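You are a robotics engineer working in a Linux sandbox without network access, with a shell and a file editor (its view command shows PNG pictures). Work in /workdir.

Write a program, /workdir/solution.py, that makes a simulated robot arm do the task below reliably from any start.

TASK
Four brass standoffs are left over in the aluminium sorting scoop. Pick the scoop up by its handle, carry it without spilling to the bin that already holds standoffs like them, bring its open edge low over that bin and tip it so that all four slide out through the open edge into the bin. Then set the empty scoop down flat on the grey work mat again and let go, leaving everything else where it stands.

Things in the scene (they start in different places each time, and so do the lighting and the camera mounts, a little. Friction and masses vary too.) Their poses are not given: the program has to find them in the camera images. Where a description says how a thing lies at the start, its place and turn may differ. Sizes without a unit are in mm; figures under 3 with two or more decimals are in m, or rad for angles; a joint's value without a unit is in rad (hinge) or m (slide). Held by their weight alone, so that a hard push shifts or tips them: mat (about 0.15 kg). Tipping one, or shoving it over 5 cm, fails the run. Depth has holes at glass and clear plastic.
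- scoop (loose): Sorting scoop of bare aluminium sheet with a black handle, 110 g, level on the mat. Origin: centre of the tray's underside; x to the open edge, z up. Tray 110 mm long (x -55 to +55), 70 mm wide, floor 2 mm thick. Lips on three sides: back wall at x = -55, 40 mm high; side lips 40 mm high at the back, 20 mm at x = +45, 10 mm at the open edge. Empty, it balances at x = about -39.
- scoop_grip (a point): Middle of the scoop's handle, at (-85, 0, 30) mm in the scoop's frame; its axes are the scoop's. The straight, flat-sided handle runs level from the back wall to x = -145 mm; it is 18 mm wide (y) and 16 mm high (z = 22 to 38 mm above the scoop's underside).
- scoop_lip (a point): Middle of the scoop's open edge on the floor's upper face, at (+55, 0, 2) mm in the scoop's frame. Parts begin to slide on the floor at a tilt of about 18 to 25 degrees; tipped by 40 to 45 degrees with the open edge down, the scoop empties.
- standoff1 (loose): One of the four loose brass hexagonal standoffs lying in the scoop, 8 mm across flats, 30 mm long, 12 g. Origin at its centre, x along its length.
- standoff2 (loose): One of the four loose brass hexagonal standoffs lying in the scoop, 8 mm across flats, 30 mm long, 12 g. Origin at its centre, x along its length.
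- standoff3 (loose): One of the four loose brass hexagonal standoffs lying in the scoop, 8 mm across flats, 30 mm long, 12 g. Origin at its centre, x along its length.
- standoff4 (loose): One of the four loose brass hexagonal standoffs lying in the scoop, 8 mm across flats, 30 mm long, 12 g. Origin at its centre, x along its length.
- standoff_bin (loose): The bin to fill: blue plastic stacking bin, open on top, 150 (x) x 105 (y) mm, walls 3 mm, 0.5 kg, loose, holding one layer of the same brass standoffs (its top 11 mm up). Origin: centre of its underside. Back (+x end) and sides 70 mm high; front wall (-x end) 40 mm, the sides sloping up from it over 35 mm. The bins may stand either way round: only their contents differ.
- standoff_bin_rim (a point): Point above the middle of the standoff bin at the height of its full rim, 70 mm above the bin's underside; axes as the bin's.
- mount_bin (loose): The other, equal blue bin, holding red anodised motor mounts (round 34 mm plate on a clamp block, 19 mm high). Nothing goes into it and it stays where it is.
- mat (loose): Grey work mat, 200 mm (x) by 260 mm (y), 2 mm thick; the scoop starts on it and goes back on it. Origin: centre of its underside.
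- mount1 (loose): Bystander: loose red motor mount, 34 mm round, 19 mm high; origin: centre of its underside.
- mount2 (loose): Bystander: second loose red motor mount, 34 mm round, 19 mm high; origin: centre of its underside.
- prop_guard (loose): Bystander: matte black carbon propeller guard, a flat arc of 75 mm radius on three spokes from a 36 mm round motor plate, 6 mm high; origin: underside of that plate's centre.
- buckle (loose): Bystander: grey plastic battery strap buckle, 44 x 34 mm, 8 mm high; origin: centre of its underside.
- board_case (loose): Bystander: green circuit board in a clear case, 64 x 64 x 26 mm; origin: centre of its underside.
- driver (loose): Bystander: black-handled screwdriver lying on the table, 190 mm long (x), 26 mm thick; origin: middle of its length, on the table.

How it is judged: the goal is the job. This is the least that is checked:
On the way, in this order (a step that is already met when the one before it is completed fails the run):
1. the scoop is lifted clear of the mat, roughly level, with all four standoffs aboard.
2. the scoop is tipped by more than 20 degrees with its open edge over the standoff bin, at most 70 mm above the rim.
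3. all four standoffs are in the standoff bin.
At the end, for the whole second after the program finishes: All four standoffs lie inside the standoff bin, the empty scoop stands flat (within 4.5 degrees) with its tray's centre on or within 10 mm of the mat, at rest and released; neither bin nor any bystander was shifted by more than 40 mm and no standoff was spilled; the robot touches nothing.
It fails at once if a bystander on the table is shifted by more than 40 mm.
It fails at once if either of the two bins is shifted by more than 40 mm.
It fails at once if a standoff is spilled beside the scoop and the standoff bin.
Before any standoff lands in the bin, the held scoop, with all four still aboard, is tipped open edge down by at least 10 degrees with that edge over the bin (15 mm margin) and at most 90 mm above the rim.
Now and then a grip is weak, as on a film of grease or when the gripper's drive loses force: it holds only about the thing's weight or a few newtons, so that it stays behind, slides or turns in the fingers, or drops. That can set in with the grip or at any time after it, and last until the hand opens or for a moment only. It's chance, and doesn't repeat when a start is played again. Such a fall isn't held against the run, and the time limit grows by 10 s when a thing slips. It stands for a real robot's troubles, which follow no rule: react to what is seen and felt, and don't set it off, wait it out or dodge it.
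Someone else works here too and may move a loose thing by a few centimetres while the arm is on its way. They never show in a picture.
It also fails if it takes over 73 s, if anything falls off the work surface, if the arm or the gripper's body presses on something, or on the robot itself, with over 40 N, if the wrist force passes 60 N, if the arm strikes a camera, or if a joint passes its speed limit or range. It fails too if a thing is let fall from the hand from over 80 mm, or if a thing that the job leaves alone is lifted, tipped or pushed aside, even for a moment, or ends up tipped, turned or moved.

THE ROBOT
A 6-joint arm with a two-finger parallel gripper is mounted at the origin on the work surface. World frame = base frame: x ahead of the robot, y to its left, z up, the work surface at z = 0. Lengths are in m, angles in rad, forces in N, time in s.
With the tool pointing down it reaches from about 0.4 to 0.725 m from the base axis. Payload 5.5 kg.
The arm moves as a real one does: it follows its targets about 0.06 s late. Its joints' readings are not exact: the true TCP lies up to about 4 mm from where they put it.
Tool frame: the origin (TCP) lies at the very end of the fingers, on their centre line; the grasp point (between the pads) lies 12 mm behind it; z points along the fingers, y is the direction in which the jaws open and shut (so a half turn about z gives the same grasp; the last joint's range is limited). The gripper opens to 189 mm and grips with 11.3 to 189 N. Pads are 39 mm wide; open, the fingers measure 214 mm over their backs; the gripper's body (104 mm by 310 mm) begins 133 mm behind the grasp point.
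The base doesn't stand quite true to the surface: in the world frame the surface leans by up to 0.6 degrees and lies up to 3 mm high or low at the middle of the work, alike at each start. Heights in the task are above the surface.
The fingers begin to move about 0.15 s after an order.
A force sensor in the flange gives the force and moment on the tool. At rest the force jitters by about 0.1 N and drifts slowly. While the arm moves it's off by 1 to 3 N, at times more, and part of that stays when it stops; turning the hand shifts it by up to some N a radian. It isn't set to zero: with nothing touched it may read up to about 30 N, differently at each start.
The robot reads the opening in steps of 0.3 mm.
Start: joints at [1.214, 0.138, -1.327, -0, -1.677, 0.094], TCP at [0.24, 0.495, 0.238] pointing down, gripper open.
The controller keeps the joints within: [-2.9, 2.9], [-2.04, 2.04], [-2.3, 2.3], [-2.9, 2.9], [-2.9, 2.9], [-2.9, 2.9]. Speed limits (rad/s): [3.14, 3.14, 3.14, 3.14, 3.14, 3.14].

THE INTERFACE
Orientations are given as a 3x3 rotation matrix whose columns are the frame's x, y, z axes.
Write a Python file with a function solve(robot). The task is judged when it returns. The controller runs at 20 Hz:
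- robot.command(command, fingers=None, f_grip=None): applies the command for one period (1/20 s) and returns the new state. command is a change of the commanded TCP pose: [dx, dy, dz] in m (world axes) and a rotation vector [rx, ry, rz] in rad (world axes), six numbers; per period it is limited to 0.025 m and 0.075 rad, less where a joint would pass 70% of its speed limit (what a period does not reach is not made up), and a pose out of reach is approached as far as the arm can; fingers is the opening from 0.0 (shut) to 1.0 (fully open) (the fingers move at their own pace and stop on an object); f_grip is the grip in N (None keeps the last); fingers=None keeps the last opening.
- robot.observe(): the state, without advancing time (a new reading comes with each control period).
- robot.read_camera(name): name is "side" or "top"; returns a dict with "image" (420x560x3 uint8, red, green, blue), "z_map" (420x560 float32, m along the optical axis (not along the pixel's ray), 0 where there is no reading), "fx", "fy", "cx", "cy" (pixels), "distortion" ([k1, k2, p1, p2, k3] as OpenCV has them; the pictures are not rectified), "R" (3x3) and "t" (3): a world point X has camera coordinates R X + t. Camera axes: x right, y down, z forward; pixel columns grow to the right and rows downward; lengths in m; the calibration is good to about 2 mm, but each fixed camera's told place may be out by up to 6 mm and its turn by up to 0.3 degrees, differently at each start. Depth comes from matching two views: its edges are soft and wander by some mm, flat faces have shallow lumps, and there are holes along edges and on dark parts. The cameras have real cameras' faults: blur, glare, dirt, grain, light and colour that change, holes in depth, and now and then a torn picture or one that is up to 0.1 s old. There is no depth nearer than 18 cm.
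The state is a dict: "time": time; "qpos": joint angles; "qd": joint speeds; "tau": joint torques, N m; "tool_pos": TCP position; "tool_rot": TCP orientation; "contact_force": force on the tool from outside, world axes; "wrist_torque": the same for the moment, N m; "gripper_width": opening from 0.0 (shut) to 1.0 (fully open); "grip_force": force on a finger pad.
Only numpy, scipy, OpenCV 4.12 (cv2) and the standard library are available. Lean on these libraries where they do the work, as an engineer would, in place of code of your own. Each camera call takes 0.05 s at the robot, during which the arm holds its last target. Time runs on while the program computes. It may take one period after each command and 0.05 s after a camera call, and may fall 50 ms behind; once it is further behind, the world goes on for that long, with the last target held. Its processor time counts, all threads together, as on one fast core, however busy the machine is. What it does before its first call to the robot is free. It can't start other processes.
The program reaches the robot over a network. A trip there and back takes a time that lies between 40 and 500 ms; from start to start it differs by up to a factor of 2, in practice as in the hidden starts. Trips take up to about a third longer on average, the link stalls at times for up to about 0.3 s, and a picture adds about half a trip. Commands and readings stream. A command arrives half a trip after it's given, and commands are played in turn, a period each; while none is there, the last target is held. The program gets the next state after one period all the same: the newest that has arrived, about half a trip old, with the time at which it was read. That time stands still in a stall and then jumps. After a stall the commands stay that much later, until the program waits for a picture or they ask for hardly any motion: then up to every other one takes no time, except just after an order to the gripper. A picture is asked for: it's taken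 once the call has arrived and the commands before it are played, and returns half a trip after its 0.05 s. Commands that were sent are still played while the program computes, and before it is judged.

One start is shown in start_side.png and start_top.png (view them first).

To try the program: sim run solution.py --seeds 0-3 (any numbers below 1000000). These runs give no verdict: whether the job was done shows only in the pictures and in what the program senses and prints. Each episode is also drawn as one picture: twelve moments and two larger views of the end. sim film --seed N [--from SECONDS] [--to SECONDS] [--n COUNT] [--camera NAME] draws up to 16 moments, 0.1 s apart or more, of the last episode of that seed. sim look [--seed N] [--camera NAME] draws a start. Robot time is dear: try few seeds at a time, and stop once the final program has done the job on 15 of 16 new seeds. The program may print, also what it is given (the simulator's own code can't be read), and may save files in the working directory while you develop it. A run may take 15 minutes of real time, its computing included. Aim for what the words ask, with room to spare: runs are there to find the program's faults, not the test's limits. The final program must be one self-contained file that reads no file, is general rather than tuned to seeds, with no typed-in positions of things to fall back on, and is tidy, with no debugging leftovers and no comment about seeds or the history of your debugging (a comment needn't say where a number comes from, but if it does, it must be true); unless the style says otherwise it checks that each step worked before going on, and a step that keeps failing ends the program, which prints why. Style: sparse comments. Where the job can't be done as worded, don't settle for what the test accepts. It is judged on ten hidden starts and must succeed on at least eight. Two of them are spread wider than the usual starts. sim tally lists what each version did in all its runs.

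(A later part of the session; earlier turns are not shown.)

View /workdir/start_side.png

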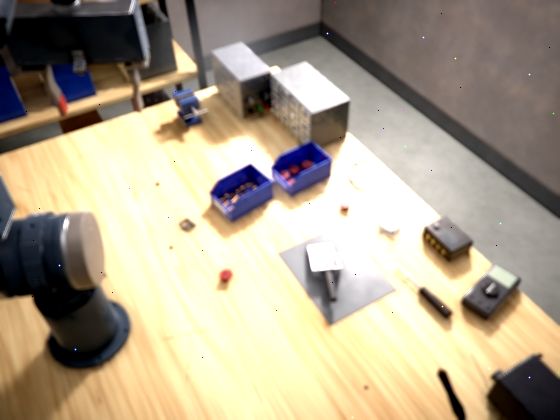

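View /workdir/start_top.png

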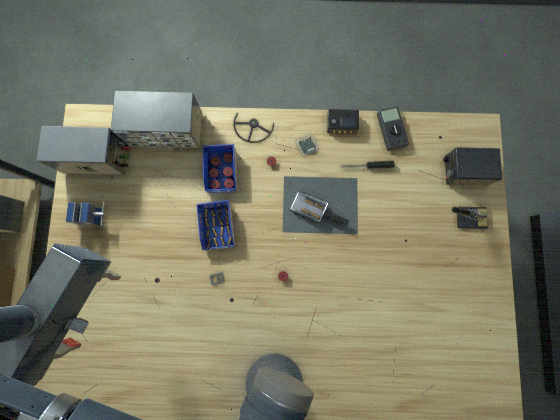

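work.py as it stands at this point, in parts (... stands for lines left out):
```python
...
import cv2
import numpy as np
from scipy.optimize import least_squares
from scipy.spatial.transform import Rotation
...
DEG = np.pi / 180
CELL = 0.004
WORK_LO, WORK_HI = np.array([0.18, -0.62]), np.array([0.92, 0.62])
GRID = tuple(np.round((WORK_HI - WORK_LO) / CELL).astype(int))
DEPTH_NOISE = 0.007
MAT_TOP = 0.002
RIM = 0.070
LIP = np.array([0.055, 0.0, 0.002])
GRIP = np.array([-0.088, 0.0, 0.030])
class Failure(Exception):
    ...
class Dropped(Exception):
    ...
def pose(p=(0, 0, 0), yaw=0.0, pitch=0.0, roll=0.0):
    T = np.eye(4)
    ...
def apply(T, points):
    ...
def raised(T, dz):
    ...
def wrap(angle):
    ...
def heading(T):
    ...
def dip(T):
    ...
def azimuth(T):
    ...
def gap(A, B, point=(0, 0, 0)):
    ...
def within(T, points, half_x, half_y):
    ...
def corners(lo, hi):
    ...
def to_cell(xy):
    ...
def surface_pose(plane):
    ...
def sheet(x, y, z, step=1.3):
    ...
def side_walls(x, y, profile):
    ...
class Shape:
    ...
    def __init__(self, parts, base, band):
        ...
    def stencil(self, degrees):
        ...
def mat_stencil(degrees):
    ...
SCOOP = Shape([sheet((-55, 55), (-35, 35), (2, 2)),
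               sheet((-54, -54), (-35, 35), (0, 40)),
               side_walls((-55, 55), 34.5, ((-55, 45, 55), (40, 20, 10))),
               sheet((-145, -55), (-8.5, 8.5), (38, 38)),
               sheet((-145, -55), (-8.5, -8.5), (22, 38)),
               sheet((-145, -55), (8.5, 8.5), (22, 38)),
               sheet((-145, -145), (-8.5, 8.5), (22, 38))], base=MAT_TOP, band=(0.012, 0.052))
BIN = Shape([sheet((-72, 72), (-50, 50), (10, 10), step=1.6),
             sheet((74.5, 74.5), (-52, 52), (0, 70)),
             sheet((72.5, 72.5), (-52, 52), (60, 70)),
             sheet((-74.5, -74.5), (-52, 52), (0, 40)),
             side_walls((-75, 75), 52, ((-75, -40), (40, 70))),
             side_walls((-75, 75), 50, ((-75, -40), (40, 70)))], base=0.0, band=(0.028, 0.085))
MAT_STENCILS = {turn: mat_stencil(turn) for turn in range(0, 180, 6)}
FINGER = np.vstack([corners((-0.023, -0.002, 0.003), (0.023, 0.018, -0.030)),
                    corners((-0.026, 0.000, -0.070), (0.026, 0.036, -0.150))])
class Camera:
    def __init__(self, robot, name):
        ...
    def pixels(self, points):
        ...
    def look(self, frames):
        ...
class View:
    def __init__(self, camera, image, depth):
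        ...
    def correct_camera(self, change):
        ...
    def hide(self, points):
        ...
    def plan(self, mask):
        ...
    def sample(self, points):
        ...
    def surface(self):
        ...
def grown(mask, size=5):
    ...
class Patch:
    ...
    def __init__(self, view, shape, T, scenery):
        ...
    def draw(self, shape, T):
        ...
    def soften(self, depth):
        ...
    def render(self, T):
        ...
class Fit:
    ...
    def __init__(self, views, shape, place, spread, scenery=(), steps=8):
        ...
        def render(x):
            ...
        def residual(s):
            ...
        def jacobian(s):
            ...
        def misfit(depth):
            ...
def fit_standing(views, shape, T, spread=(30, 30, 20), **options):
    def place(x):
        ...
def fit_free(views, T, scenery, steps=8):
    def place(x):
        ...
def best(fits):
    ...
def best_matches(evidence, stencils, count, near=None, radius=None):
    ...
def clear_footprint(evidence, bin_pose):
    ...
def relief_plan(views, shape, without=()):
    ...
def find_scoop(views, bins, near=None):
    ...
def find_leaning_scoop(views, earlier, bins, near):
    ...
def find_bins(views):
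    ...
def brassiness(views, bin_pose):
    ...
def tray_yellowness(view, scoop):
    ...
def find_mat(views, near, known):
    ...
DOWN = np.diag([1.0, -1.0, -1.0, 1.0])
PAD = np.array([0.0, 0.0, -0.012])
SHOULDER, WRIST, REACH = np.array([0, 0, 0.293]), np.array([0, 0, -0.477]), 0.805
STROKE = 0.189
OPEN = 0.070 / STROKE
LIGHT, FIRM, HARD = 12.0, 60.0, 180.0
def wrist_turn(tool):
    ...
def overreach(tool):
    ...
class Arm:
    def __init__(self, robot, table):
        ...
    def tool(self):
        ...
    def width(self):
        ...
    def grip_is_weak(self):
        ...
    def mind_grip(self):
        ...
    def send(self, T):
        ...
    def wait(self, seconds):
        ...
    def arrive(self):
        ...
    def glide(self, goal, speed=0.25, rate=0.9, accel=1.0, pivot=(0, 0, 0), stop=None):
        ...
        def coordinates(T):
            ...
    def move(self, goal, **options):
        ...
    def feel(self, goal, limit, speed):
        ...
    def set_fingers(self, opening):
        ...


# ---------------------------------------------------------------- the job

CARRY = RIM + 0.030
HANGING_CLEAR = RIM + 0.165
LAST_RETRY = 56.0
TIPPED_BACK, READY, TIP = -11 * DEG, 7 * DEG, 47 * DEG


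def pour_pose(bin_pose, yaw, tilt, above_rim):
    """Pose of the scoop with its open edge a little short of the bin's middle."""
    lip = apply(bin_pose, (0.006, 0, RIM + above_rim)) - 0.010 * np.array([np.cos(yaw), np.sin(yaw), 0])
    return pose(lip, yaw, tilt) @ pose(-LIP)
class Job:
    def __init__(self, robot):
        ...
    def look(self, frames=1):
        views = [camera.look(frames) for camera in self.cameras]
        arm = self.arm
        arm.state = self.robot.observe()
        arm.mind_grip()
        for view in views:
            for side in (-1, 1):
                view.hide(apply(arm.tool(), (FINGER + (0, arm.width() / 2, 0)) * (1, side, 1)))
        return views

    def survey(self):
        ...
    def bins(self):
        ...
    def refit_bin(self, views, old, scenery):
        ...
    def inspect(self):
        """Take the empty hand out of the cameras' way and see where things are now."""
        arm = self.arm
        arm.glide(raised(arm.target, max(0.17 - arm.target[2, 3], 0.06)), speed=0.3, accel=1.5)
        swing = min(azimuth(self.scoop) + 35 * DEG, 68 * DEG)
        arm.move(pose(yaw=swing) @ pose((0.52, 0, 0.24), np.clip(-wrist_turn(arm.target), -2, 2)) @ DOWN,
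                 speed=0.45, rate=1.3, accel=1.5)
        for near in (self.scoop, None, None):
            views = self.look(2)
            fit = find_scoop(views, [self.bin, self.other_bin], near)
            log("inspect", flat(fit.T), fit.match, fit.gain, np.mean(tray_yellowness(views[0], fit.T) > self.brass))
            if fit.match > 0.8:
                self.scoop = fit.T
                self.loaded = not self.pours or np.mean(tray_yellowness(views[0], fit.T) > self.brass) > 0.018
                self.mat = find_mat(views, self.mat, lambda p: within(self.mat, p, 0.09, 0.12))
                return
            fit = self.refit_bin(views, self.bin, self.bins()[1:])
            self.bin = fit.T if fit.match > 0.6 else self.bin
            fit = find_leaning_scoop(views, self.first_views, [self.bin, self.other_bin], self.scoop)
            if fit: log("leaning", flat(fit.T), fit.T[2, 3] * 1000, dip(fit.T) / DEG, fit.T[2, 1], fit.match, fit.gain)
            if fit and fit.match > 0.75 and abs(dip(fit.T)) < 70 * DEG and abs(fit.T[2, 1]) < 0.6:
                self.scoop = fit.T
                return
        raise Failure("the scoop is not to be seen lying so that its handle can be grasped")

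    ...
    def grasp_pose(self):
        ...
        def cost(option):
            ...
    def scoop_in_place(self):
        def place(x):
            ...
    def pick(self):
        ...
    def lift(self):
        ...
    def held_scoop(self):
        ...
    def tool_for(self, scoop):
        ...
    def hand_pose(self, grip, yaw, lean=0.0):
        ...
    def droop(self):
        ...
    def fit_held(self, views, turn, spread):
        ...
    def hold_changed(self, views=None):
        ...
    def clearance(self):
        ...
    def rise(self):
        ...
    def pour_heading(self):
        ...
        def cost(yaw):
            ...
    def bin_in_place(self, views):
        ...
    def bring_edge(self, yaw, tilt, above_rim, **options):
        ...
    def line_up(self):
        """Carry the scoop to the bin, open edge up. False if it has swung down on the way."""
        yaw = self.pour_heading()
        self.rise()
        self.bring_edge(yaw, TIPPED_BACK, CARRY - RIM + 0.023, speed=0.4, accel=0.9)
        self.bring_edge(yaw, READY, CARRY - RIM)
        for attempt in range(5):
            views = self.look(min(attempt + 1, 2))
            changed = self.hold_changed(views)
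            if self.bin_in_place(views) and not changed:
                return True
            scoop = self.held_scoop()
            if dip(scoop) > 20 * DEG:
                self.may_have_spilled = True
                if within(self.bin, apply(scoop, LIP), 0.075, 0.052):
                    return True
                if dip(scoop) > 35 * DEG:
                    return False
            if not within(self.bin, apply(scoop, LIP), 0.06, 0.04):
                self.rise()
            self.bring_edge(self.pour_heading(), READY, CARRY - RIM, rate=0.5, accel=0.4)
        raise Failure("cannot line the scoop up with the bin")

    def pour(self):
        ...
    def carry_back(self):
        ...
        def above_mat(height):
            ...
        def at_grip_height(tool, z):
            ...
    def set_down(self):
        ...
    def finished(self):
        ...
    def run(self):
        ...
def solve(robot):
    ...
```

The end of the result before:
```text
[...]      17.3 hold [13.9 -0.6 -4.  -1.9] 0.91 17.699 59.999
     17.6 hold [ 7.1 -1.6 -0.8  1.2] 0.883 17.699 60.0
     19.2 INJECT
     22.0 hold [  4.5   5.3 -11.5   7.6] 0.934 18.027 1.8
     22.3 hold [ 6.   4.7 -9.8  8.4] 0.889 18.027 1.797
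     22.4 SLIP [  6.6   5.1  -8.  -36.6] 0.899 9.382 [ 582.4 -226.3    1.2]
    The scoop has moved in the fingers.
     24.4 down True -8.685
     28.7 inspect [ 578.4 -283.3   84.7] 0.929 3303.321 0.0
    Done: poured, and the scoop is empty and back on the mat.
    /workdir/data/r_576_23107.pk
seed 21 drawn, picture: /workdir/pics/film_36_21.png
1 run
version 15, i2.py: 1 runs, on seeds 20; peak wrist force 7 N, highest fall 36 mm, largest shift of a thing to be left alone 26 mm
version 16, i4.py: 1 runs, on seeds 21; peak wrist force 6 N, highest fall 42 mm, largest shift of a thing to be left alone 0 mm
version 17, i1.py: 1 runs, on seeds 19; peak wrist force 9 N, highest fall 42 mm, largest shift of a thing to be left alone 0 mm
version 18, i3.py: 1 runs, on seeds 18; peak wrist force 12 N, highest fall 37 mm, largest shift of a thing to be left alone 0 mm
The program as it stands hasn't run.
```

```bash
cd /workdir; python3 - <<'E'
s=open('work.py').read()
def rep(a,b):
    global s
    assert s.count(a)==1,a
    s=s.replace(a,b)
rep('''        yaw = self.pour_heading()
        self.rise()
        self.bring_edge(yaw, TIPPED_BACK, CARRY - RIM + 0.023, speed=0.4, accel=0.9)
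''','''        arm, yaw, height = self.arm, self.pour_heading(), CARRY + 0.025
        if abs(dip(self.held_scoop())) > 5 * DEG:
            self.rise()
        scoop = self.held_scoop()
        tipped_back = pose(np.r_[apply(scoop, LIP)[:2], height], heading(scoop), TIPPED_BACK) @ pose(-LIP)
        arm.glide(self.tool_for(tipped_back), accel=1.0, pivot=apply(self.held, LIP))
        if arm.force == HARD and self.hold_changed() and dip(self.held_scoop()) > 15 * DEG:
            self.may_have_spilled = True
            if dip(self.held_scoop()) > 35 * DEG:
                return False
        if self.slipped:
            arm.glide(self.tool_for(tipped_back), pivot=apply(self.held, LIP))
        self.bring_edge(yaw, TIPPED_BACK, height - RIM, speed=0.4, accel=0.9)
''')
rep("TIPPED_BACK, READY, TIP = -11 * DEG","TIPPED_BACK, READY, TIP = -12 * DEG")
rep('''        views = [camera.look(frames) for camera in self.cameras]
        arm = self.arm
''','''        arm = self.arm
        arm.arrive()
        views = [camera.look(frames) for camera in self.cameras]
''')
open('work.py','w').write(s)
E
cat > build.py <<'E'
import re
L=[l for l in open('work.py') if not re.match(r'\s*(if fit: )?log\(',l)]
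open('solution.py','w').write(''.join(L))
E
python3 build.py; grep -n "log\b\|flat(" solution.py; awk 'length>120' solution.py; sed -n '/- the job/,$p' solution.py
```

```text
405:        r, g, b = np.log(rgb + 10).T
        return cv2.resize(cv2.GaussianBlur(depth, (0, 0), 2.0), tuple(self.size), interpolation=cv2.INTER_AREA)[self.use]
# ---------------------------------------------------------------- the job

CARRY = RIM + 0.030
HANGING_CLEAR = RIM + 0.165
LAST_RETRY = 56.0
TIPPED_BACK, READY, TIP = -12 * DEG, 7 * DEG, 47 * DEG


def pour_pose(bin_pose, yaw, tilt, above_rim):
    """Pose of the scoop with its open edge a little short of the bin's middle."""
    lip = apply(bin_pose, (0.006, 0, RIM + above_rim)) - 0.010 * np.array([np.cos(yaw), np.sin(yaw), 0])
    return pose(lip, yaw, tilt) @ pose(-LIP)


class Job:
    def __init__(self, robot):
        self.robot = robot
        self.cameras = [Camera(robot, name) for name in ("top", "side")]
        self.first_views = [camera.look(3) for camera in self.cameras]
        planes = [view.surface() for view in self.first_views]
        for view, plane in zip(self.first_views, planes):
            view.correct_camera(np.linalg.inv(surface_pose(plane)))
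        self.arm = Arm(robot, surface_pose(np.mean(planes, 0)))
        self.scoop = self.bin = self.other_bin = self.mat = self.yaw = self.brass = None
        self.held = self.grasp = None
        self.slipped = self.may_have_spilled = False
        self.loaded, self.pours = True, 0

    # looking

    def look(self, frames=1):
        arm = self.arm
        arm.arrive()
        views = [camera.look(frames) for camera in self.cameras]
        arm.state = self.robot.observe()
        arm.mind_grip()
        for view in views:
            for side in (-1, 1):
                view.hide(apply(arm.tool(), (FINGER + (0, arm.width() / 2, 0)) * (1, side, 1)))
        return views

    def survey(self):
        """Find everything, and shift both cameras to meet halfway where they disagree."""
        views = self.first_views
        for _ in range(3):
            bins = find_bins(views)
            things = [(SCOOP, find_scoop(views, bins).T, [(BIN, b) for b in bins]),
                      (BIN, bins[0], [(BIN, bins[1])]), (BIN, bins[1], [(BIN, bins[0])])]
            pairs = [[fit_standing([view], shape, T, scenery=scenery, steps=6) for view in views]
                     for shape, T, scenery in things]
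            if min(fit.match for pair in pairs for fit in pair) > 0.55:
                break
            views = self.first_views = self.look(3)
        else:
            raise Failure("cannot find the scoop and both bins")
        offset = np.average([(top.T - side.T)[:3, 3] for top, side in pairs], 0, (2, 1, 1))
        for view, share in zip(views, (-0.5, 0.5)):
            view.correct_camera(pose(share * offset))
        self.scoop, *bins = (fit_standing(views, shape, T, scenery=scenery, steps=6).T for shape, T, scenery in things)
        self.other_bin, self.bin = sorted(bins, key=lambda T: brassiness(views, T))
        if brassiness(views, self.bin) - brassiness(views, self.other_bin) < 0.005:
            raise Failure("cannot tell which bin holds the standoffs")
        self.mat = find_mat(views, self.scoop,
                            lambda p: within(self.scoop, p, 0.075, 0.06) & ~within(self.scoop, p, 0.06, 0.043))
        self.brass = max(0.5 * np.percentile(tray_yellowness(views[0], self.scoop), 92), 0.025)
        self.yaw = heading(self.scoop)

    def bins(self):
        return [(BIN, self.bin), (BIN, self.other_bin)]

    def refit_bin(self, views, old, scenery):
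        """The bin that stood at old, even if it has been moved a little. The other bin leads the scenery."""
        stencils = {turn: s for turn, s in BIN.stencils.items() if abs(wrap(turn * DEG - heading(old))) < 30 * DEG}
        guesses = best_matches(relief_plan(views, BIN, [scenery[0][1]]), stencils, 1, old, 0.06)
        return best([fit_standing(views, BIN, T, scenery=scenery, steps=6) for T in [old] + guesses])

    def inspect(self):
        """Take the empty hand out of the cameras' way and see where things are now."""
        arm = self.arm
        arm.glide(raised(arm.target, max(0.17 - arm.target[2, 3], 0.06)), speed=0.3, accel=1.5)
        swing = min(azimuth(self.scoop) + 35 * DEG, 68 * DEG)
        arm.move(pose(yaw=swing) @ pose((0.52, 0, 0.24), np.clip(-wrist_turn(arm.target), -2, 2)) @ DOWN,
                 speed=0.45, rate=1.3, accel=1.5)
        for near in (self.scoop, None, None):
            views = self.look(2)
            fit = find_scoop(views, [self.bin, self.other_bin], near)
            if fit.match > 0.8:
                self.scoop = fit.T
                self.loaded = not self.pours or np.mean(tray_yellowness(views[0], fit.T) > self.brass) > 0.018
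                self.mat = find_mat(views, self.mat, lambda p: within(self.mat, p, 0.09, 0.12))
                return
            fit = self.refit_bin(views, self.bin, self.bins()[1:])
            self.bin = fit.T if fit.match > 0.6 else self.bin
            fit = find_leaning_scoop(views, self.first_views, [self.bin, self.other_bin], self.scoop)
            if fit and fit.match > 0.75 and abs(dip(fit.T)) < 70 * DEG and abs(fit.T[2, 1]) < 0.6:
                self.scoop = fit.T
                return
        raise Failure("the scoop is not to be seen lying so that its handle can be grasped")

    # picking up

    def grasp_pose(self):
        """Square to the handle, or as near to that as the arm's reach allows."""
        def cost(option):
            lean, tool = option
            return abs(lean) + 40 * overreach(tool) + 0.1 * abs(wrist_turn(tool)) + 9 * max(tool[2, 2] + 0.65, 0)

        return min(((lean, self.scoop @ pose(GRIP - (0, 0, 0.003), pitch=lean) @ pose(yaw=turn) @ DOWN @ pose(-PAD))
                    for lean in np.arange(-24, 25, 4) * DEG for turn in (0, np.pi)), key=cost)[1]

    def scoop_in_place(self):
        def place(x):
            return self.scoop @ pose(np.r_[x[:2] / 1000, 0], x[2] * DEG)

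        for frames in (1, 2):
            fit = Fit(self.look(frames), SCOOP, place, (10, 10, 5), self.bins())
            distance, turn = gap(fit.T, self.scoop, GRIP)
            if fit.match > 0.65 and distance < 0.010 and turn < 7 * DEG:
                return True
        return False

    def pick(self):
        arm = self.arm
        arm.fingers, arm.force = OPEN, FIRM
        for _ in range(4):
            self.grasp = self.grasp_pose()
            hover = self.grasp @ pose((0, 0, -0.06))
            arm.glide(raised(hover, 0.07), speed=0.45, rate=1.35, accel=1.5)
            arm.move(hover, accel=1.2)
            if self.scoop_in_place() and arm.feel(self.grasp, 7, 0.08) and self.scoop_in_place():
                arm.set_fingers(0.0)
                if 0.014 < arm.width() < 0.023 and not arm.grip_is_weak():
                    self.held, self.slipped, arm.holding = np.linalg.inv(self.grasp) @ self.scoop, False, True
                    return
                arm.set_fingers(OPEN)
            arm.glide(hover)
            self.inspect()
        raise Failure("cannot get a firm grip on the handle")

    def lift(self):
        """Lift a little, and put the scoop back if it does not come up properly."""
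        arm = self.arm
        if arm.move(raised(self.grasp, 0.025), accel=0.5, stop=arm.grip_is_weak) and not self.hold_changed():
            return True
        print("The grip gave way at lift-off; gripping again.")
        arm.force = LIGHT
        arm.feel(self.grasp, 6, 0.04)
        return False

    # holding

    def held_scoop(self):
        return self.arm.target @ self.held

    def tool_for(self, scoop):
        return scoop @ np.linalg.inv(self.held)

    def hand_pose(self, grip, yaw, lean=0.0):
        """Tool pose with the scoop's grip at a point, the scoop heading along yaw and the hand leaning forward."""
        turn = 0 if self.held[1, 1] < 0 else np.pi
        return pose(grip, yaw, lean) @ pose(yaw=turn) @ DOWN @ pose(-apply(self.held, GRIP))

    def droop(self):
        """Dip of the scoop when the hand points straight down."""
        return dip(self.hand_pose((0, 0, 0), 0) @ self.held)

    def fit_held(self, views, turn, spread):
        start = self.arm.tool() @ self.held @ pose(GRIP)
        return Fit(views, SCOOP, lambda x: start @ pose(x[:3] / 1000, pitch=turn + x[3] * DEG) @ pose(-GRIP),
                   spread, self.bins())

    def hold_changed(self, views=None):
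        """See how the scoop sits in the fingers. If it has slid or turned, grip harder and return True."""
        for second_look in (False, True):
            if second_look or views is None:
                views = self.look()
            fit = self.fit_held(views, 0, (8, 4, 6, 20))
            if fit.match > 0.7 and (np.abs(fit.x) < (10, 15, 9, 5)).all():
                self.held = self.held @ pose((0, fit.x[1] / 1000, 0))
                return False
        self.arm.force, self.slipped = HARD, True
        self.arm.wait(0.05)
        turns = np.arange(10, 100, 12) * DEG - dip(self.held_scoop())
        fit = best([fit] + [self.fit_held(views, turn, (15, 3, 10, 20)) for turn in turns])
        print("The scoop has moved in the fingers.")
        if fit.match > 0.5:
            self.held = np.linalg.inv(self.arm.tool()) @ fit.T
        return True

    def clearance(self):
        return apply(self.held_scoop(), SCOOP.points[::20])[:, 2].min()

    def rise(self):
        self.arm.glide(raised(self.arm.target, max(CARRY - self.clearance(), 0)), accel=1.2)

    # pouring

    def pour_heading(self):
        """Across the bin and along the arm's swing, as far as the arm's reach allows."""
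        def cost(yaw):
            tool = self.tool_for(pour_pose(self.bin, yaw, TIP, 0))
            return (1.5 * np.cos(yaw - heading(self.bin)) ** 2 + wrap(yaw - swing) ** 2
                    + 40 * overreach(tool) + 10 * max(abs(wrist_turn(tool)) - 2.4, 0))

        side = np.copysign(1, wrap(heading(self.held_scoop()) - azimuth(self.arm.target)))
        swing = azimuth(self.bin) + side * np.pi / 2
        return min(swing + side * np.arange(-45, 61, 3) * DEG, key=cost)

    def bin_in_place(self, views):
        fit = self.refit_bin(views, self.bin, [(BIN, self.other_bin), (SCOOP, self.held_scoop())])
        distance, turn = gap(fit.T, self.bin)
        if fit.match < 0.6:
            other = self.refit_bin(views, self.other_bin, [(BIN, self.bin), (SCOOP, self.held_scoop())])
            self.other_bin = other.T if other.match > 0.6 else self.other_bin
            return False
        self.bin = fit.T
        return distance < 0.008 and turn < 8 * DEG

    def bring_edge(self, yaw, tilt, above_rim, **options):
        self.arm.move(self.tool_for(pour_pose(self.bin, yaw, tilt, above_rim)), pivot=apply(self.held, LIP), **options)

    def line_up(self):
        """Carry the scoop to the bin, open edge up. False if it has swung down on the way."""
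        arm, yaw, height = self.arm, self.pour_heading(), CARRY + 0.025
        if abs(dip(self.held_scoop())) > 5 * DEG:
            self.rise()
        scoop = self.held_scoop()
        tipped_back = pose(np.r_[apply(scoop, LIP)[:2], height], heading(scoop), TIPPED_BACK) @ pose(-LIP)
        arm.glide(self.tool_for(tipped_back), accel=1.0, pivot=apply(self.held, LIP))
        if arm.force == HARD and self.hold_changed() and dip(self.held_scoop()) > 15 * DEG:
            self.may_have_spilled = True
            if dip(self.held_scoop()) > 35 * DEG:
                return False
        if self.slipped:
            arm.glide(self.tool_for(tipped_back), pivot=apply(self.held, LIP))
        self.bring_edge(yaw, TIPPED_BACK, height - RIM, speed=0.4, accel=0.9)
        self.bring_edge(yaw, READY, CARRY - RIM)
        for attempt in range(5):
            views = self.look(min(attempt + 1, 2))
            changed = self.hold_changed(views)
            if self.bin_in_place(views) and not changed:
                return True
            scoop = self.held_scoop()
            if dip(scoop) > 20 * DEG:
                self.may_have_spilled = True
                if within(self.bin, apply(scoop, LIP), 0.075, 0.052):
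                    return True
                if dip(scoop) > 35 * DEG:
                    return False
            if not within(self.bin, apply(scoop, LIP), 0.06, 0.04):
                self.rise()
            self.bring_edge(self.pour_heading(), READY, CARRY - RIM, rate=0.5, accel=0.4)
        raise Failure("cannot line the scoop up with the bin")

    def pour(self):
        if self.line_up():
            yaw = heading(self.held_scoop())
            for _ in range(2):
                self.bring_edge(yaw, max(TIP, dip(self.held_scoop())), 0.002, rate=0.45)
                self.arm.wait(0.4)
                if not self.hold_changed() or dip(self.held_scoop()) > TIP - 4 * DEG:
                    break
            if not self.slipped:
                self.bring_edge(yaw, 0, CARRY - RIM + 0.005, rate=1.0)
        self.loaded = False
        self.pours += 1

    # putting down

    def carry_back(self):
        """To just above the mat. A scoop that has slipped stays tilted, and so high that it may swing down."""
        arm, grip = self.arm, apply(self.held, GRIP)
        edge = apply(pose(np.r_[self.mat[:2, 3], MAT_TOP], self.yaw), LIP + (0.03, 0, 0))

        def above_mat(height):
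            tilt = np.clip(dip(self.held_scoop()), 0, 45 * DEG) if self.slipped else 0
            tool = self.hand_pose((0, 0, 0), self.yaw, max(tilt - self.droop(), -25 * DEG))
            tool[:3, 3] += edge + (0, 0, height) - apply(tool @ self.held, LIP)
            return tool

        def at_grip_height(tool, z):
            return raised(tool, z - apply(tool, grip)[2])

        if self.slipped:
            arm.glide(at_grip_height(arm.target, HANGING_CLEAR), accel=0.6)
            arm.move(at_grip_height(above_mat(0), HANGING_CLEAR), accel=0.6, pivot=grip)
            self.hold_changed()
        else:
            self.rise()
            arm.glide(above_mat(CARRY + 0.005), speed=0.4, pivot=grip)
        for height in (0.028, 0.02):
            arm.move(above_mat(height), accel=0.6, pivot=apply(self.held, LIP))
            if not self.hold_changed() or self.clearance() < 0.03:
                return

    def set_down(self):
        """With a light grip, so that a tilted scoop turns level in the fingers about its open edge."""
        arm, scoop = self.arm, self.held_scoop()
        arm.force = LIGHT
        tilt, yaw, lean = dip(scoop), heading(scoop), dip(scoop) - self.droop()
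        tilted = tilt > 4 * DEG
        rest = arm.wait(0.1)[2]
        arm.feel(raised(arm.target, MAT_TOP - self.clearance() + (-0.003 if tilted else 0.0005)), 4, 0.035)
        edge = apply(self.held_scoop(), LIP)
        self.scoop = pose(edge, yaw) @ pose(-LIP)
        if tilted:
            for s in np.linspace(1, 0, 12 + int(tilt / DEG))[1:]:
                share = s * s * (3 - 2 * s)
                turned = pose(edge, yaw, 3 * DEG + share * (tilt - 3 * DEG)) @ pose(-LIP)
                arm.send(self.hand_pose(apply(turned, GRIP), yaw, share * lean))
                if arm.state["contact_force"][2] - rest > 15:
                    arm.glide(arm.tool(), accel=3.0)
                    break
            arm.wait(0.2)

    def finished(self):
        flat_on_table = self.scoop[2, 2] > np.cos(3 * DEG) and self.scoop[2, 3] < 0.008
        return not self.loaded and flat_on_table and within(self.mat, self.scoop[:3, 3], 0.085, 0.115)

    def run(self):
        self.survey()
        for _ in range(5):
            self.pick()
            lifted = False
            try:
                lifted = self.lift()
                if lifted:
                    if self.loaded:
                        self.pour()
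                    self.carry_back()
                    self.set_down()
            except Dropped:
                print("The scoop slipped out of the fingers.")
                self.scoop = self.arm.tool() @ self.held
                self.may_have_spilled |= lifted and self.loaded
            self.arm.set_fingers(OPEN)
            self.inspect()
            if self.finished():
                return
            if self.loaded and self.pours >= 2:
                raise Failure("standoffs are still in the scoop after two pours")
            if self.arm.state["time"] > LAST_RETRY:
                raise Failure("the job is not finished and there is no time for another try")
        raise Failure("the scoop keeps slipping")


def solve(robot):
    try:
        job = Job(robot)
        job.run()
    except Failure as reason:
        print("Stopped:", reason)
        return
    if job.may_have_spilled:
        print("The scoop is empty and back on the mat, but it slipped while loaded: standoffs may have been spilled.")
    else:
        print("Done: poured, and the scoop is empty and back on the mat.")
```

```bash
cd /workdir; python3 - <<'E'
s=open('work.py').read()
a="        return cv2.resize(cv2.GaussianBlur(depth, (0, 0), 2.0), tuple(self.size), interpolation=cv2.INTER_AREA)[self.use]\n"
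assert a in s
s=s.replace(a,"        blurred = cv2.GaussianBlur(depth, (0, 0), 2.0)\n        return cv2.resize(blurred, tuple(self.size), interpolation=cv2.INTER_AREA)[self.use]\n")
open('work.py','w').write(s)
E
python3 build.py; sim run solution.py --seeds 100-107 | tee oA; sim tally | tail -2
cat > ends.py <<'E'
import sys,re,cv2,numpy as np
T=[]
for f in re.findall(r'picture: (\S+)',open(sys.argv[1]).read()):
    im=cv2.imread(f); a=im[675+130:675+330,140:480]; b=im[675+100:675+400,600+160:600+480]
    t=np.hstack([cv2.resize(a,(544,320),interpolation=cv2.INTER_CUBIC),cv2.resize(b,(341,320),interpolation=cv2.INTER_CUBIC)]); cv2.putText(t,f.split('_')[-1],(4,20),0,.7,(0,0,255),2); T.append(t)
if len(T)%2: T.append(T[0]*0)
cv2.imwrite('pics/ends.png',np.vstack([np.hstack(T[i:i+2]) for i in range(0,len(T),2)]))
E
python3 ends.py oA
```

View /workdir/pics/ends.png

```text
seed 100: ran (25.98 s, 0.66 s of it while the program computed)
  peaks (forces smoothed over 0.04 s; joint_speed as a share of its limit): {'wrist_N': 11.43, 'joint_speed': 0.33}
  printed:
    Done: poured, and the scoop is empty and back on the mat.
seed 101: ran (48.92 s, 0.9 s of it while the program computed)
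  peaks (forces smoothed over 0.04 s; joint_speed as a share of its limit): {'wrist_N': 14.18, 'joint_speed': 0.25}
  printed:
    The grip gave way at lift-off; gripping again.
    The grip gave way at lift-off; gripping again.
    Done: poured, and the scoop is empty and back on the mat.
seed 102: ran (33.87 s, 1.45 s of it while the program computed)
  peaks (forces smoothed over 0.04 s; joint_speed as a share of its limit): {'wrist_N': 10.39, 'joint_speed': 0.23}
  printed:
    The scoop has moved in the fingers.
    Done: poured, and the scoop is empty and back on the mat.
seed 103: ran (27.49 s, 0.59 s of it while the program computed)
  peaks (forces smoothed over 0.04 s; joint_speed as a share of its limit): {'wrist_N': 8.04, 'joint_speed': 0.26}
  printed:
    Done: poured, and the scoop is empty and back on the mat.
seed 104: ran (29.56 s, 0.88 s of it while the program computed)
  peaks (forces smoothed over 0.04 s; joint_speed as a share of its limit): {'wrist_N': 5.87, 'joint_speed': 0.29}
  printed:
    Done: poured, and the scoop is empty and back on the mat.
seed 105: ran (29.79 s, 0.8 s of it while the program computed)
  peaks (forces smoothed over 0.04 s; joint_speed as a share of its limit): {'wrist_N': 11.57, 'joint_speed': 0.32}
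  printed:
    Done: poured, and the scoop is empty and back on the mat.
seed 106: ran (28.16 s, 0.59 s of it while the program computed)
  peaks (forces smoothed over 0.04 s; joint_speed as a share of its limit): {'wrist_N': 14.01, 'joint_speed': 0.3}
  printed:
    Done: poured, and the scoop is empty and back on the mat.
seed 107: ran (29.18 s, 0.62 s of it while the program computed)
  peaks (forces smoothed over 0.04 s; joint_speed as a share of its limit): {'wrist_N': 12.41, 'joint_speed': 0.28}
  printed:
    Done: poured, and the scoop is empty and back on the mat.
seed 100 drawn, picture: /workdir/pics/film_45_100.png
seed 101 drawn, picture: /workdir/pics/film_45_101.png
seed 102 drawn, picture: /workdir/pics/film_45_102.png
seed 103 drawn, picture: /workdir/pics/film_45_103.png
seed 104 drawn, picture: /workdir/pics/film_45_104.png
seed 105 drawn, picture: /workdir/pics/film_45_105.png
seed 106 drawn, picture: /workdir/pics/film_45_106.png
seed 107 drawn, picture: /workdir/pics/film_45_107.png
8 run
version 18, i3.py: 1 runs, on seeds 18; peak wrist force 12 N, highest fall 37 mm, largest shift of a thing to be left alone 0 mm
version 19, solution.py as it stands: 8 runs, on seeds 100-107; peak wrist force 14 N, highest fall 52 mm, largest shift of a thing to be left alone 0 mm
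```

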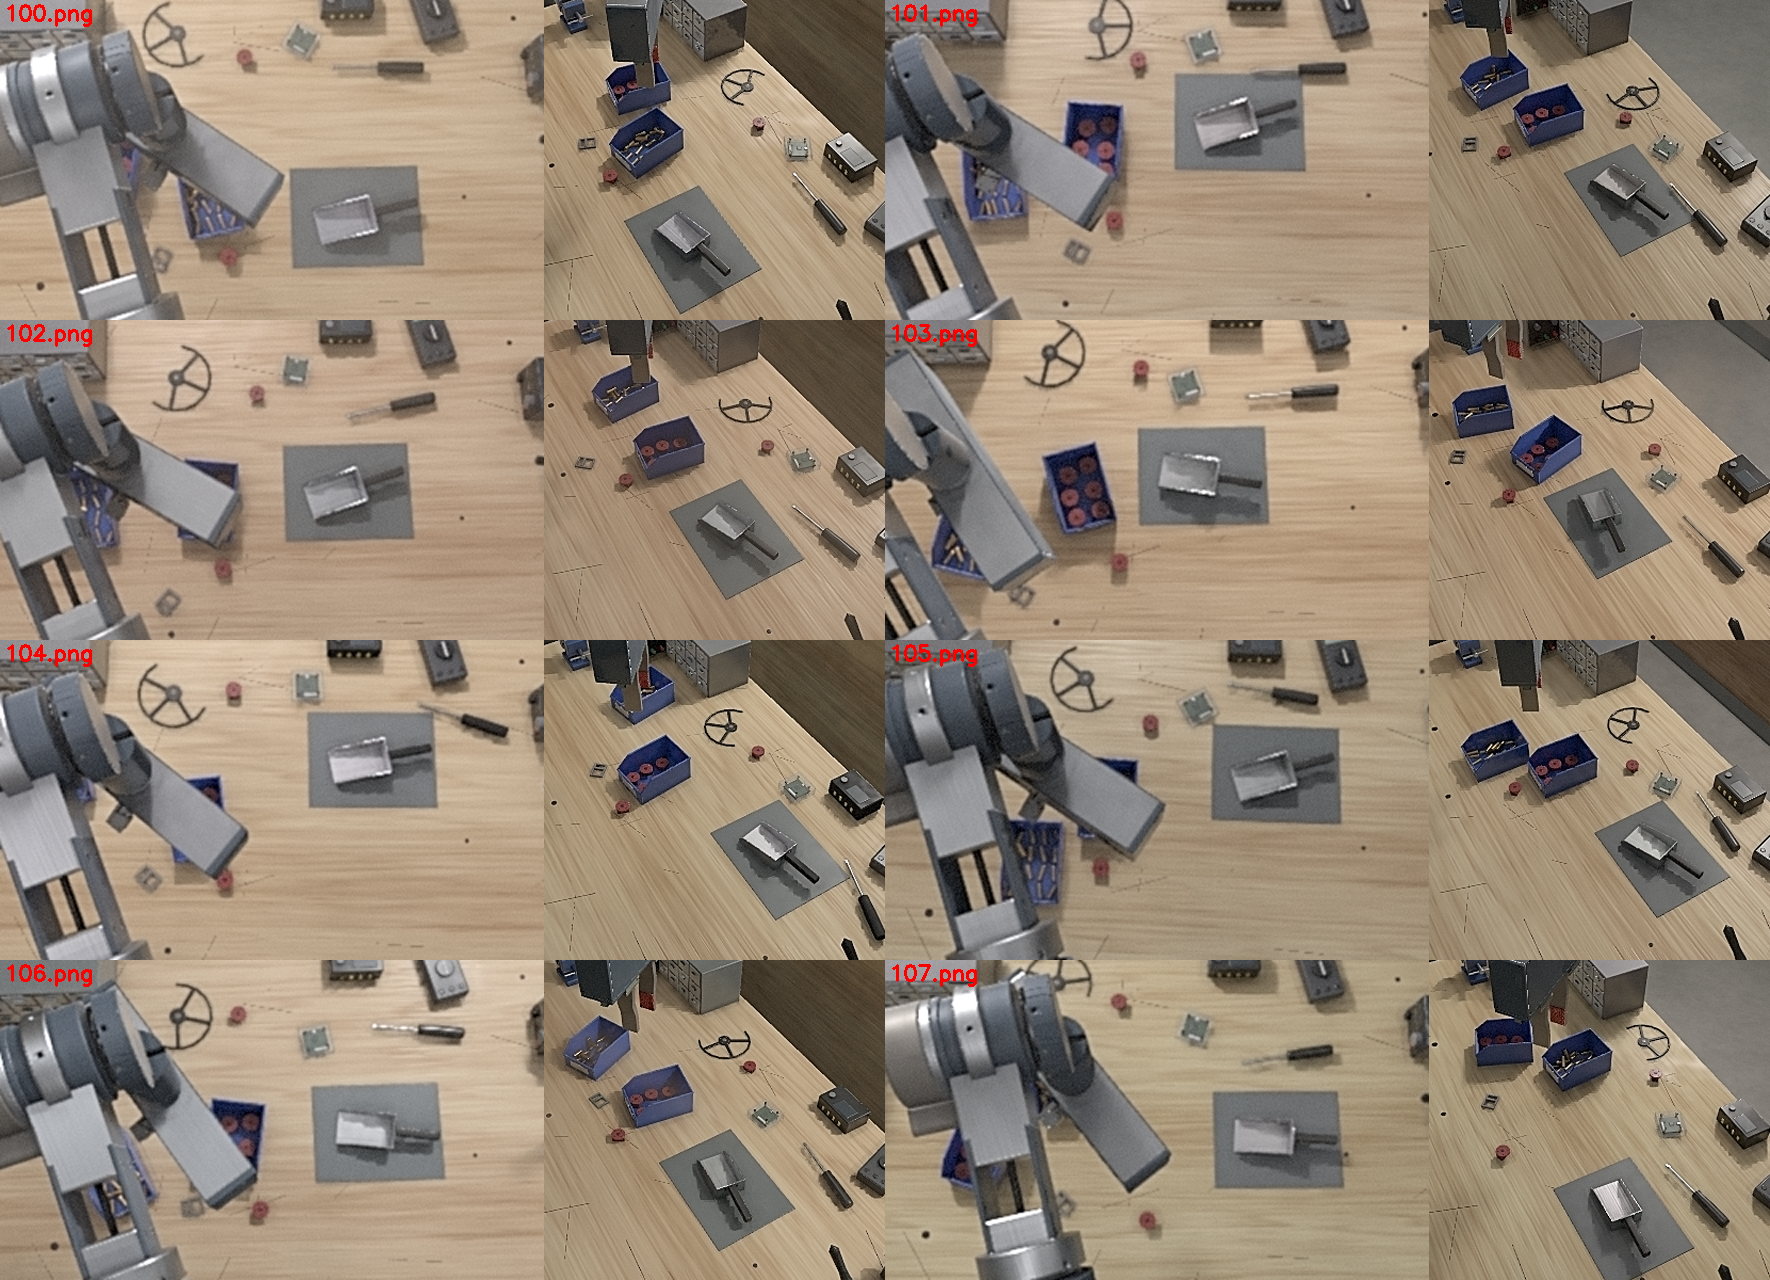

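```bash
cd /workdir; cat work.py p_dev.py > dev.py; sim run dev.py --seeds 101-102
```

```text
seed 101: ran (28.49 s, 0.65 s of it while the program computed)
  peaks (forces smoothed over 0.04 s; joint_speed as a share of its limit): {'wrist_N': 13.85, 'joint_speed': 0.25}
  printed:
      0.9 survey [0.99, 0.98, 0.93, 0.93, 0.9, 0.85]
      0.9 survey [ 627.8 -155.   106.9] [498.5 291.    7.9] [565.5 101.2  -4. ] [ 624. -188.   -0.] 0.08 0.001 -0.114
      6.0 scoop [-0.2  0.5 -0.1] 0.943 0.686 0.142
      7.5 scoop [0.5 2.6 0. ] 1.0 2.572 0.024
      8.3 closed 17.699 59.965
      9.5 hold [ 2.1 -0.1 -4.2 -0. ] 0.983 17.699 59.962
     13.8 hold [ 1.6 -2.9 -2.7  0. ] 0.799 17.699 59.965
     13.8 bin [498.1 291.7   6.1] 0.9 0.881 1.764
     16.9 hold [ 8.8 -0.2 -1.7  2.4] 0.894 17.699 59.999
     21.6 hold [1.7 2.4 0.1 2.2] 0.954 17.699 60.001
     23.0 down False 3.38
     27.1 inspect [ 613.7 -160.9  106.7] 0.962 3829.177 0.0
    Done: poured, and the scoop is empty and back on the mat.
    /workdir/data/r_624_16002.pk
seed 102: ran (27.9 s, 0.63 s of it while the program computed)
  peaks (forces smoothed over 0.04 s; joint_speed as a share of its limit): {'wrist_N': 7.65, 'joint_speed': 0.25}
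  printed:
      0.9 survey [0.98, 0.94, 0.93, 0.93, 0.88, 0.86]
      0.9 survey [ 531.1 -171.2  107.1] [510.  314.6   6.7] [518.5  71.7  -7. ] [ 540. -208.   -0.] 0.084 0.0 -0.071
      5.7 scoop [-0.5  7.8  3.5] 0.88 2.355 3.533
      7.5 scoop [ 0.4 -0.2 -0.2] 0.912 0.452 0.233
      8.2 closed 17.699 59.964
      9.1 hold [ 1.3 -2.8 -2.3 -0.4] 0.972 17.699 59.958
     13.3 hold [ 2.6 -2.  -0.9  0.1] 0.874 17.699 59.961
     13.3 bin [508.6 313.7   6.3] 0.904 1.585 0.409
     16.4 hold [1.2 2.2 2.  2.4] 0.789 17.699 60.0
     21.1 hold [ 0.1 -2.  -7.5 -2.2] 0.94 17.699 60.003
     22.5 down False 3.465
     26.5 inspect [ 529.8 -178.5  106.7] 0.955 3438.227 0.0
    Done: poured, and the scoop is empty and back on the mat.
    /workdir/data/r_540_16003.pk
seed 101 drawn, picture: /workdir/pics/film_47_101.png
seed 102 drawn, picture: /workdir/pics/film_47_102.png
2 run
```

```bash
cd /workdir; sim run solution.py --seeds 108-115 | tee oB | grep -v drawn; sim tally | tail -2; python3 ends.py oB
```

View /workdir/pics/ends.png

```text
seed 108: ran (29.22 s, 0.97 s of it while the program computed)
  peaks (forces smoothed over 0.04 s; joint_speed as a share of its limit): {'wrist_N': 5.42, 'joint_speed': 0.25}
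  printed:
    The scoop has moved in the fingers.
    Done: poured, and the scoop is empty and back on the mat.
seed 109: ran (29.17 s, 0.82 s of it while the program computed)
  peaks (forces smoothed over 0.04 s; joint_speed as a share of its limit): {'wrist_N': 7.34, 'joint_speed': 0.24}
  printed:
    Done: poured, and the scoop is empty and back on the mat.
seed 110: ran (27.55 s, 0.83 s of it while the program computed)
  peaks (forces smoothed over 0.04 s; joint_speed as a share of its limit): {'wrist_N': 5.75, 'joint_speed': 0.26}
  printed:
    Done: poured, and the scoop is empty and back on the mat.
seed 111: ran (26.95 s, 0.88 s of it while the program computed)
  peaks (forces smoothed over 0.04 s; joint_speed as a share of its limit): {'wrist_N': 6.6, 'joint_speed': 0.3}
  printed:
    Done: poured, and the scoop is empty and back on the mat.
seed 112: ran (28.25 s, 0.72 s of it while the program computed)
  peaks (forces smoothed over 0.04 s; joint_speed as a share of its limit): {'wrist_N': 10.15, 'joint_speed': 0.32}
  printed:
    Done: poured, and the scoop is empty and back on the mat.
seed 113: ran (27.5 s, 0.8 s of it while the program computed)
  peaks (forces smoothed over 0.04 s; joint_speed as a share of its limit): {'wrist_N': 12.06, 'joint_speed': 0.27}
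  printed:
    Done: poured, and the scoop is empty and back on the mat.
seed 114: ran (30.52 s, 0.75 s of it while the program computed)
  peaks (forces smoothed over 0.04 s; joint_speed as a share of its limit): {'wrist_N': 9.73, 'joint_speed': 0.29}
  printed:
    Done: poured, and the scoop is empty and back on the mat.
seed 115: ran (28.5 s, 0.57 s of it while the program computed)
  peaks (forces smoothed over 0.04 s; joint_speed as a share of its limit): {'wrist_N': 14.16, 'joint_speed': 0.26}
  printed:
    Done: poured, and the scoop is empty and back on the mat.
8 run
version 19, solution.py as it stands: 16 runs, on seeds 100-115; peak wrist force 14 N, highest fall 52 mm, largest shift of a thing to be left alone 0 mm
version 20, dev.py: 2 runs, on seeds 101-102; peak wrist force 14 N, highest fall 43 mm, largest shift of a thing to be left alone 0 mm
```

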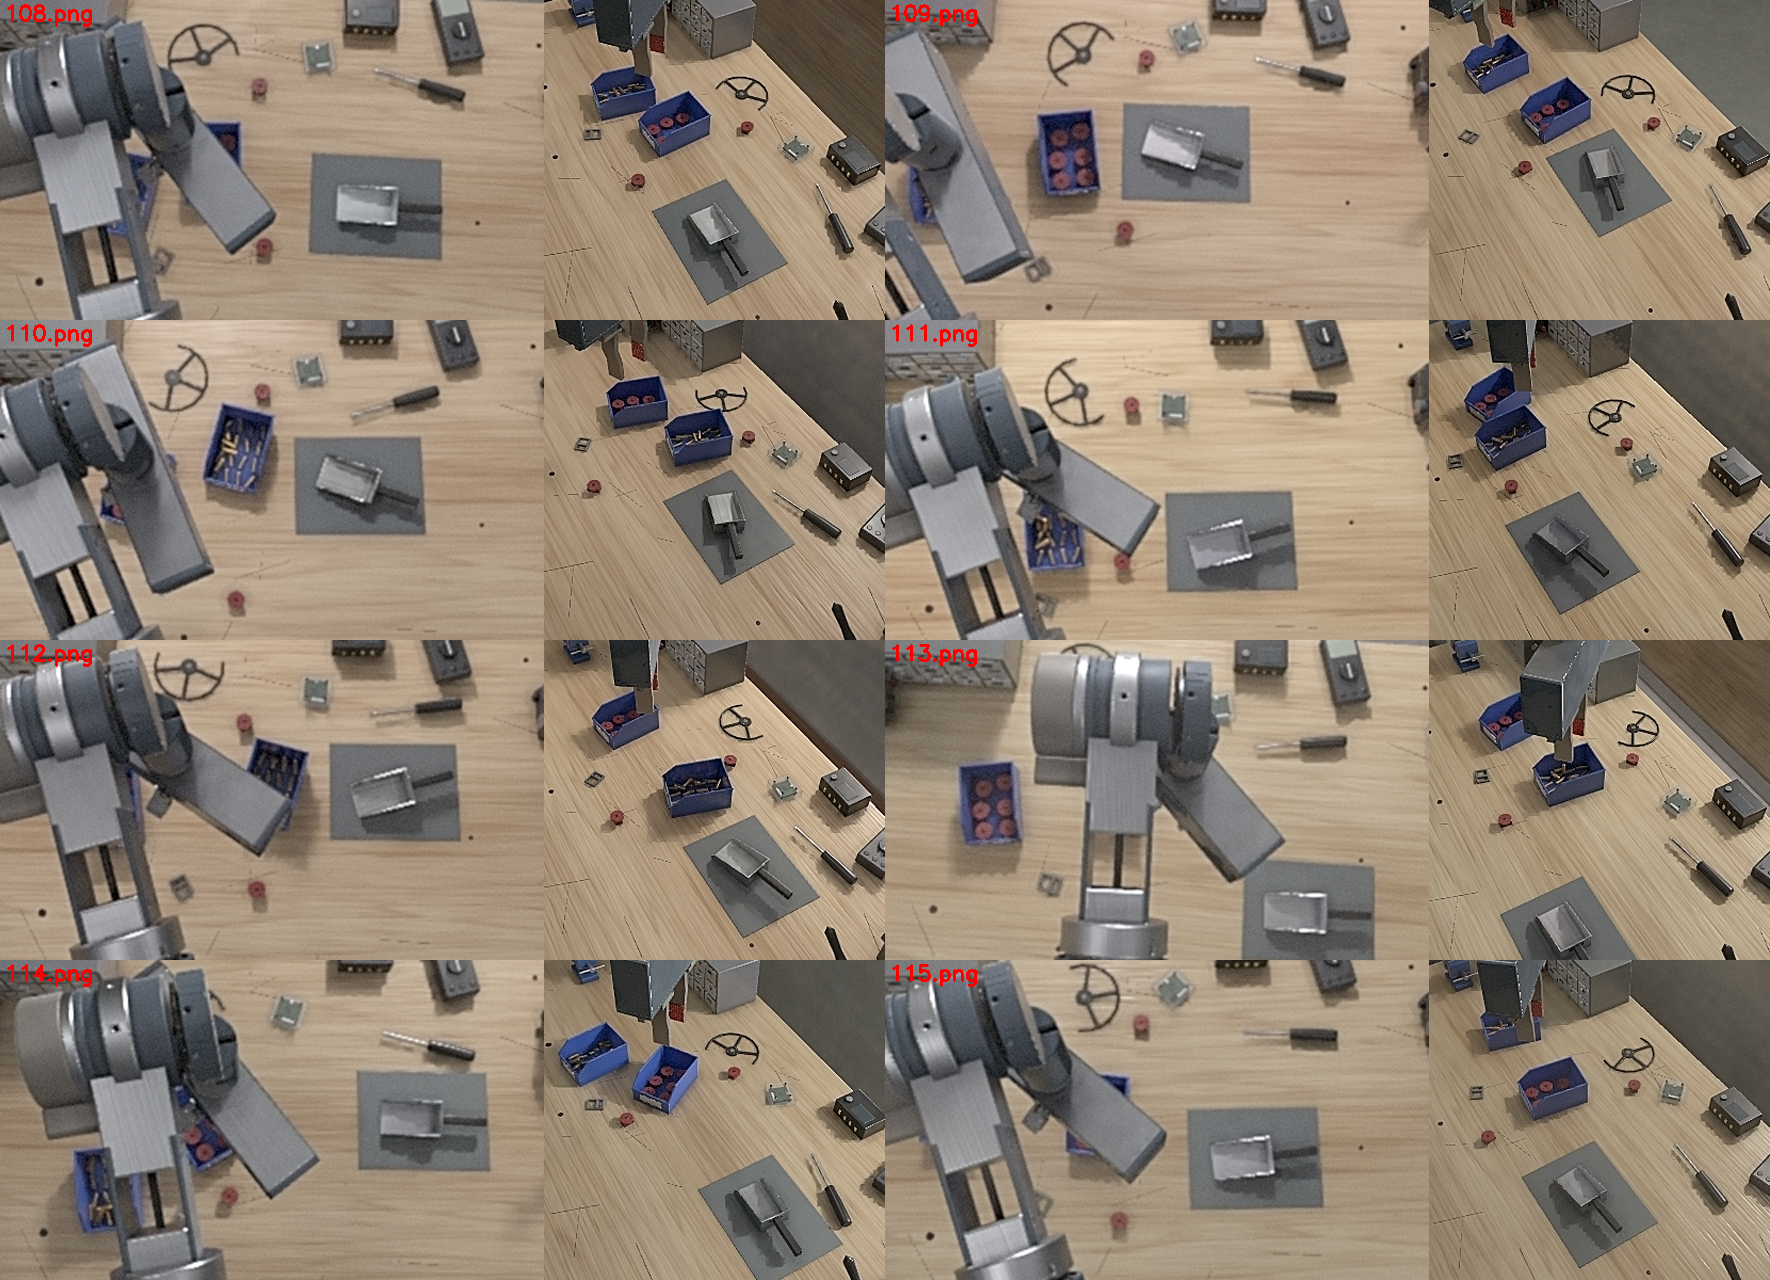

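```bash
cd /workdir; rm -rf data __pycache__ o[1-4AB] i[1-4].py t[1-5].py v[12].py p_*.py k2.py kin.py cap.py sh.py st.py ends.py dev.py build.py work.py; grep -nE "^import|^from|open\(|seed" solution.py; sim tally | grep "as it stands"; ls
```

```text
6:import cv2
7:import numpy as np
8:from scipy.optimize import least_squares
9:from scipy.spatial.transform import Rotation
version 19, solution.py as it stands: 16 runs, on seeds 100-115; peak wrist force 14 N, highest fall 52 mm, largest shift of a thing to be left alone 0 mm
pics
solution.py
start_side.png
start_top.png
```

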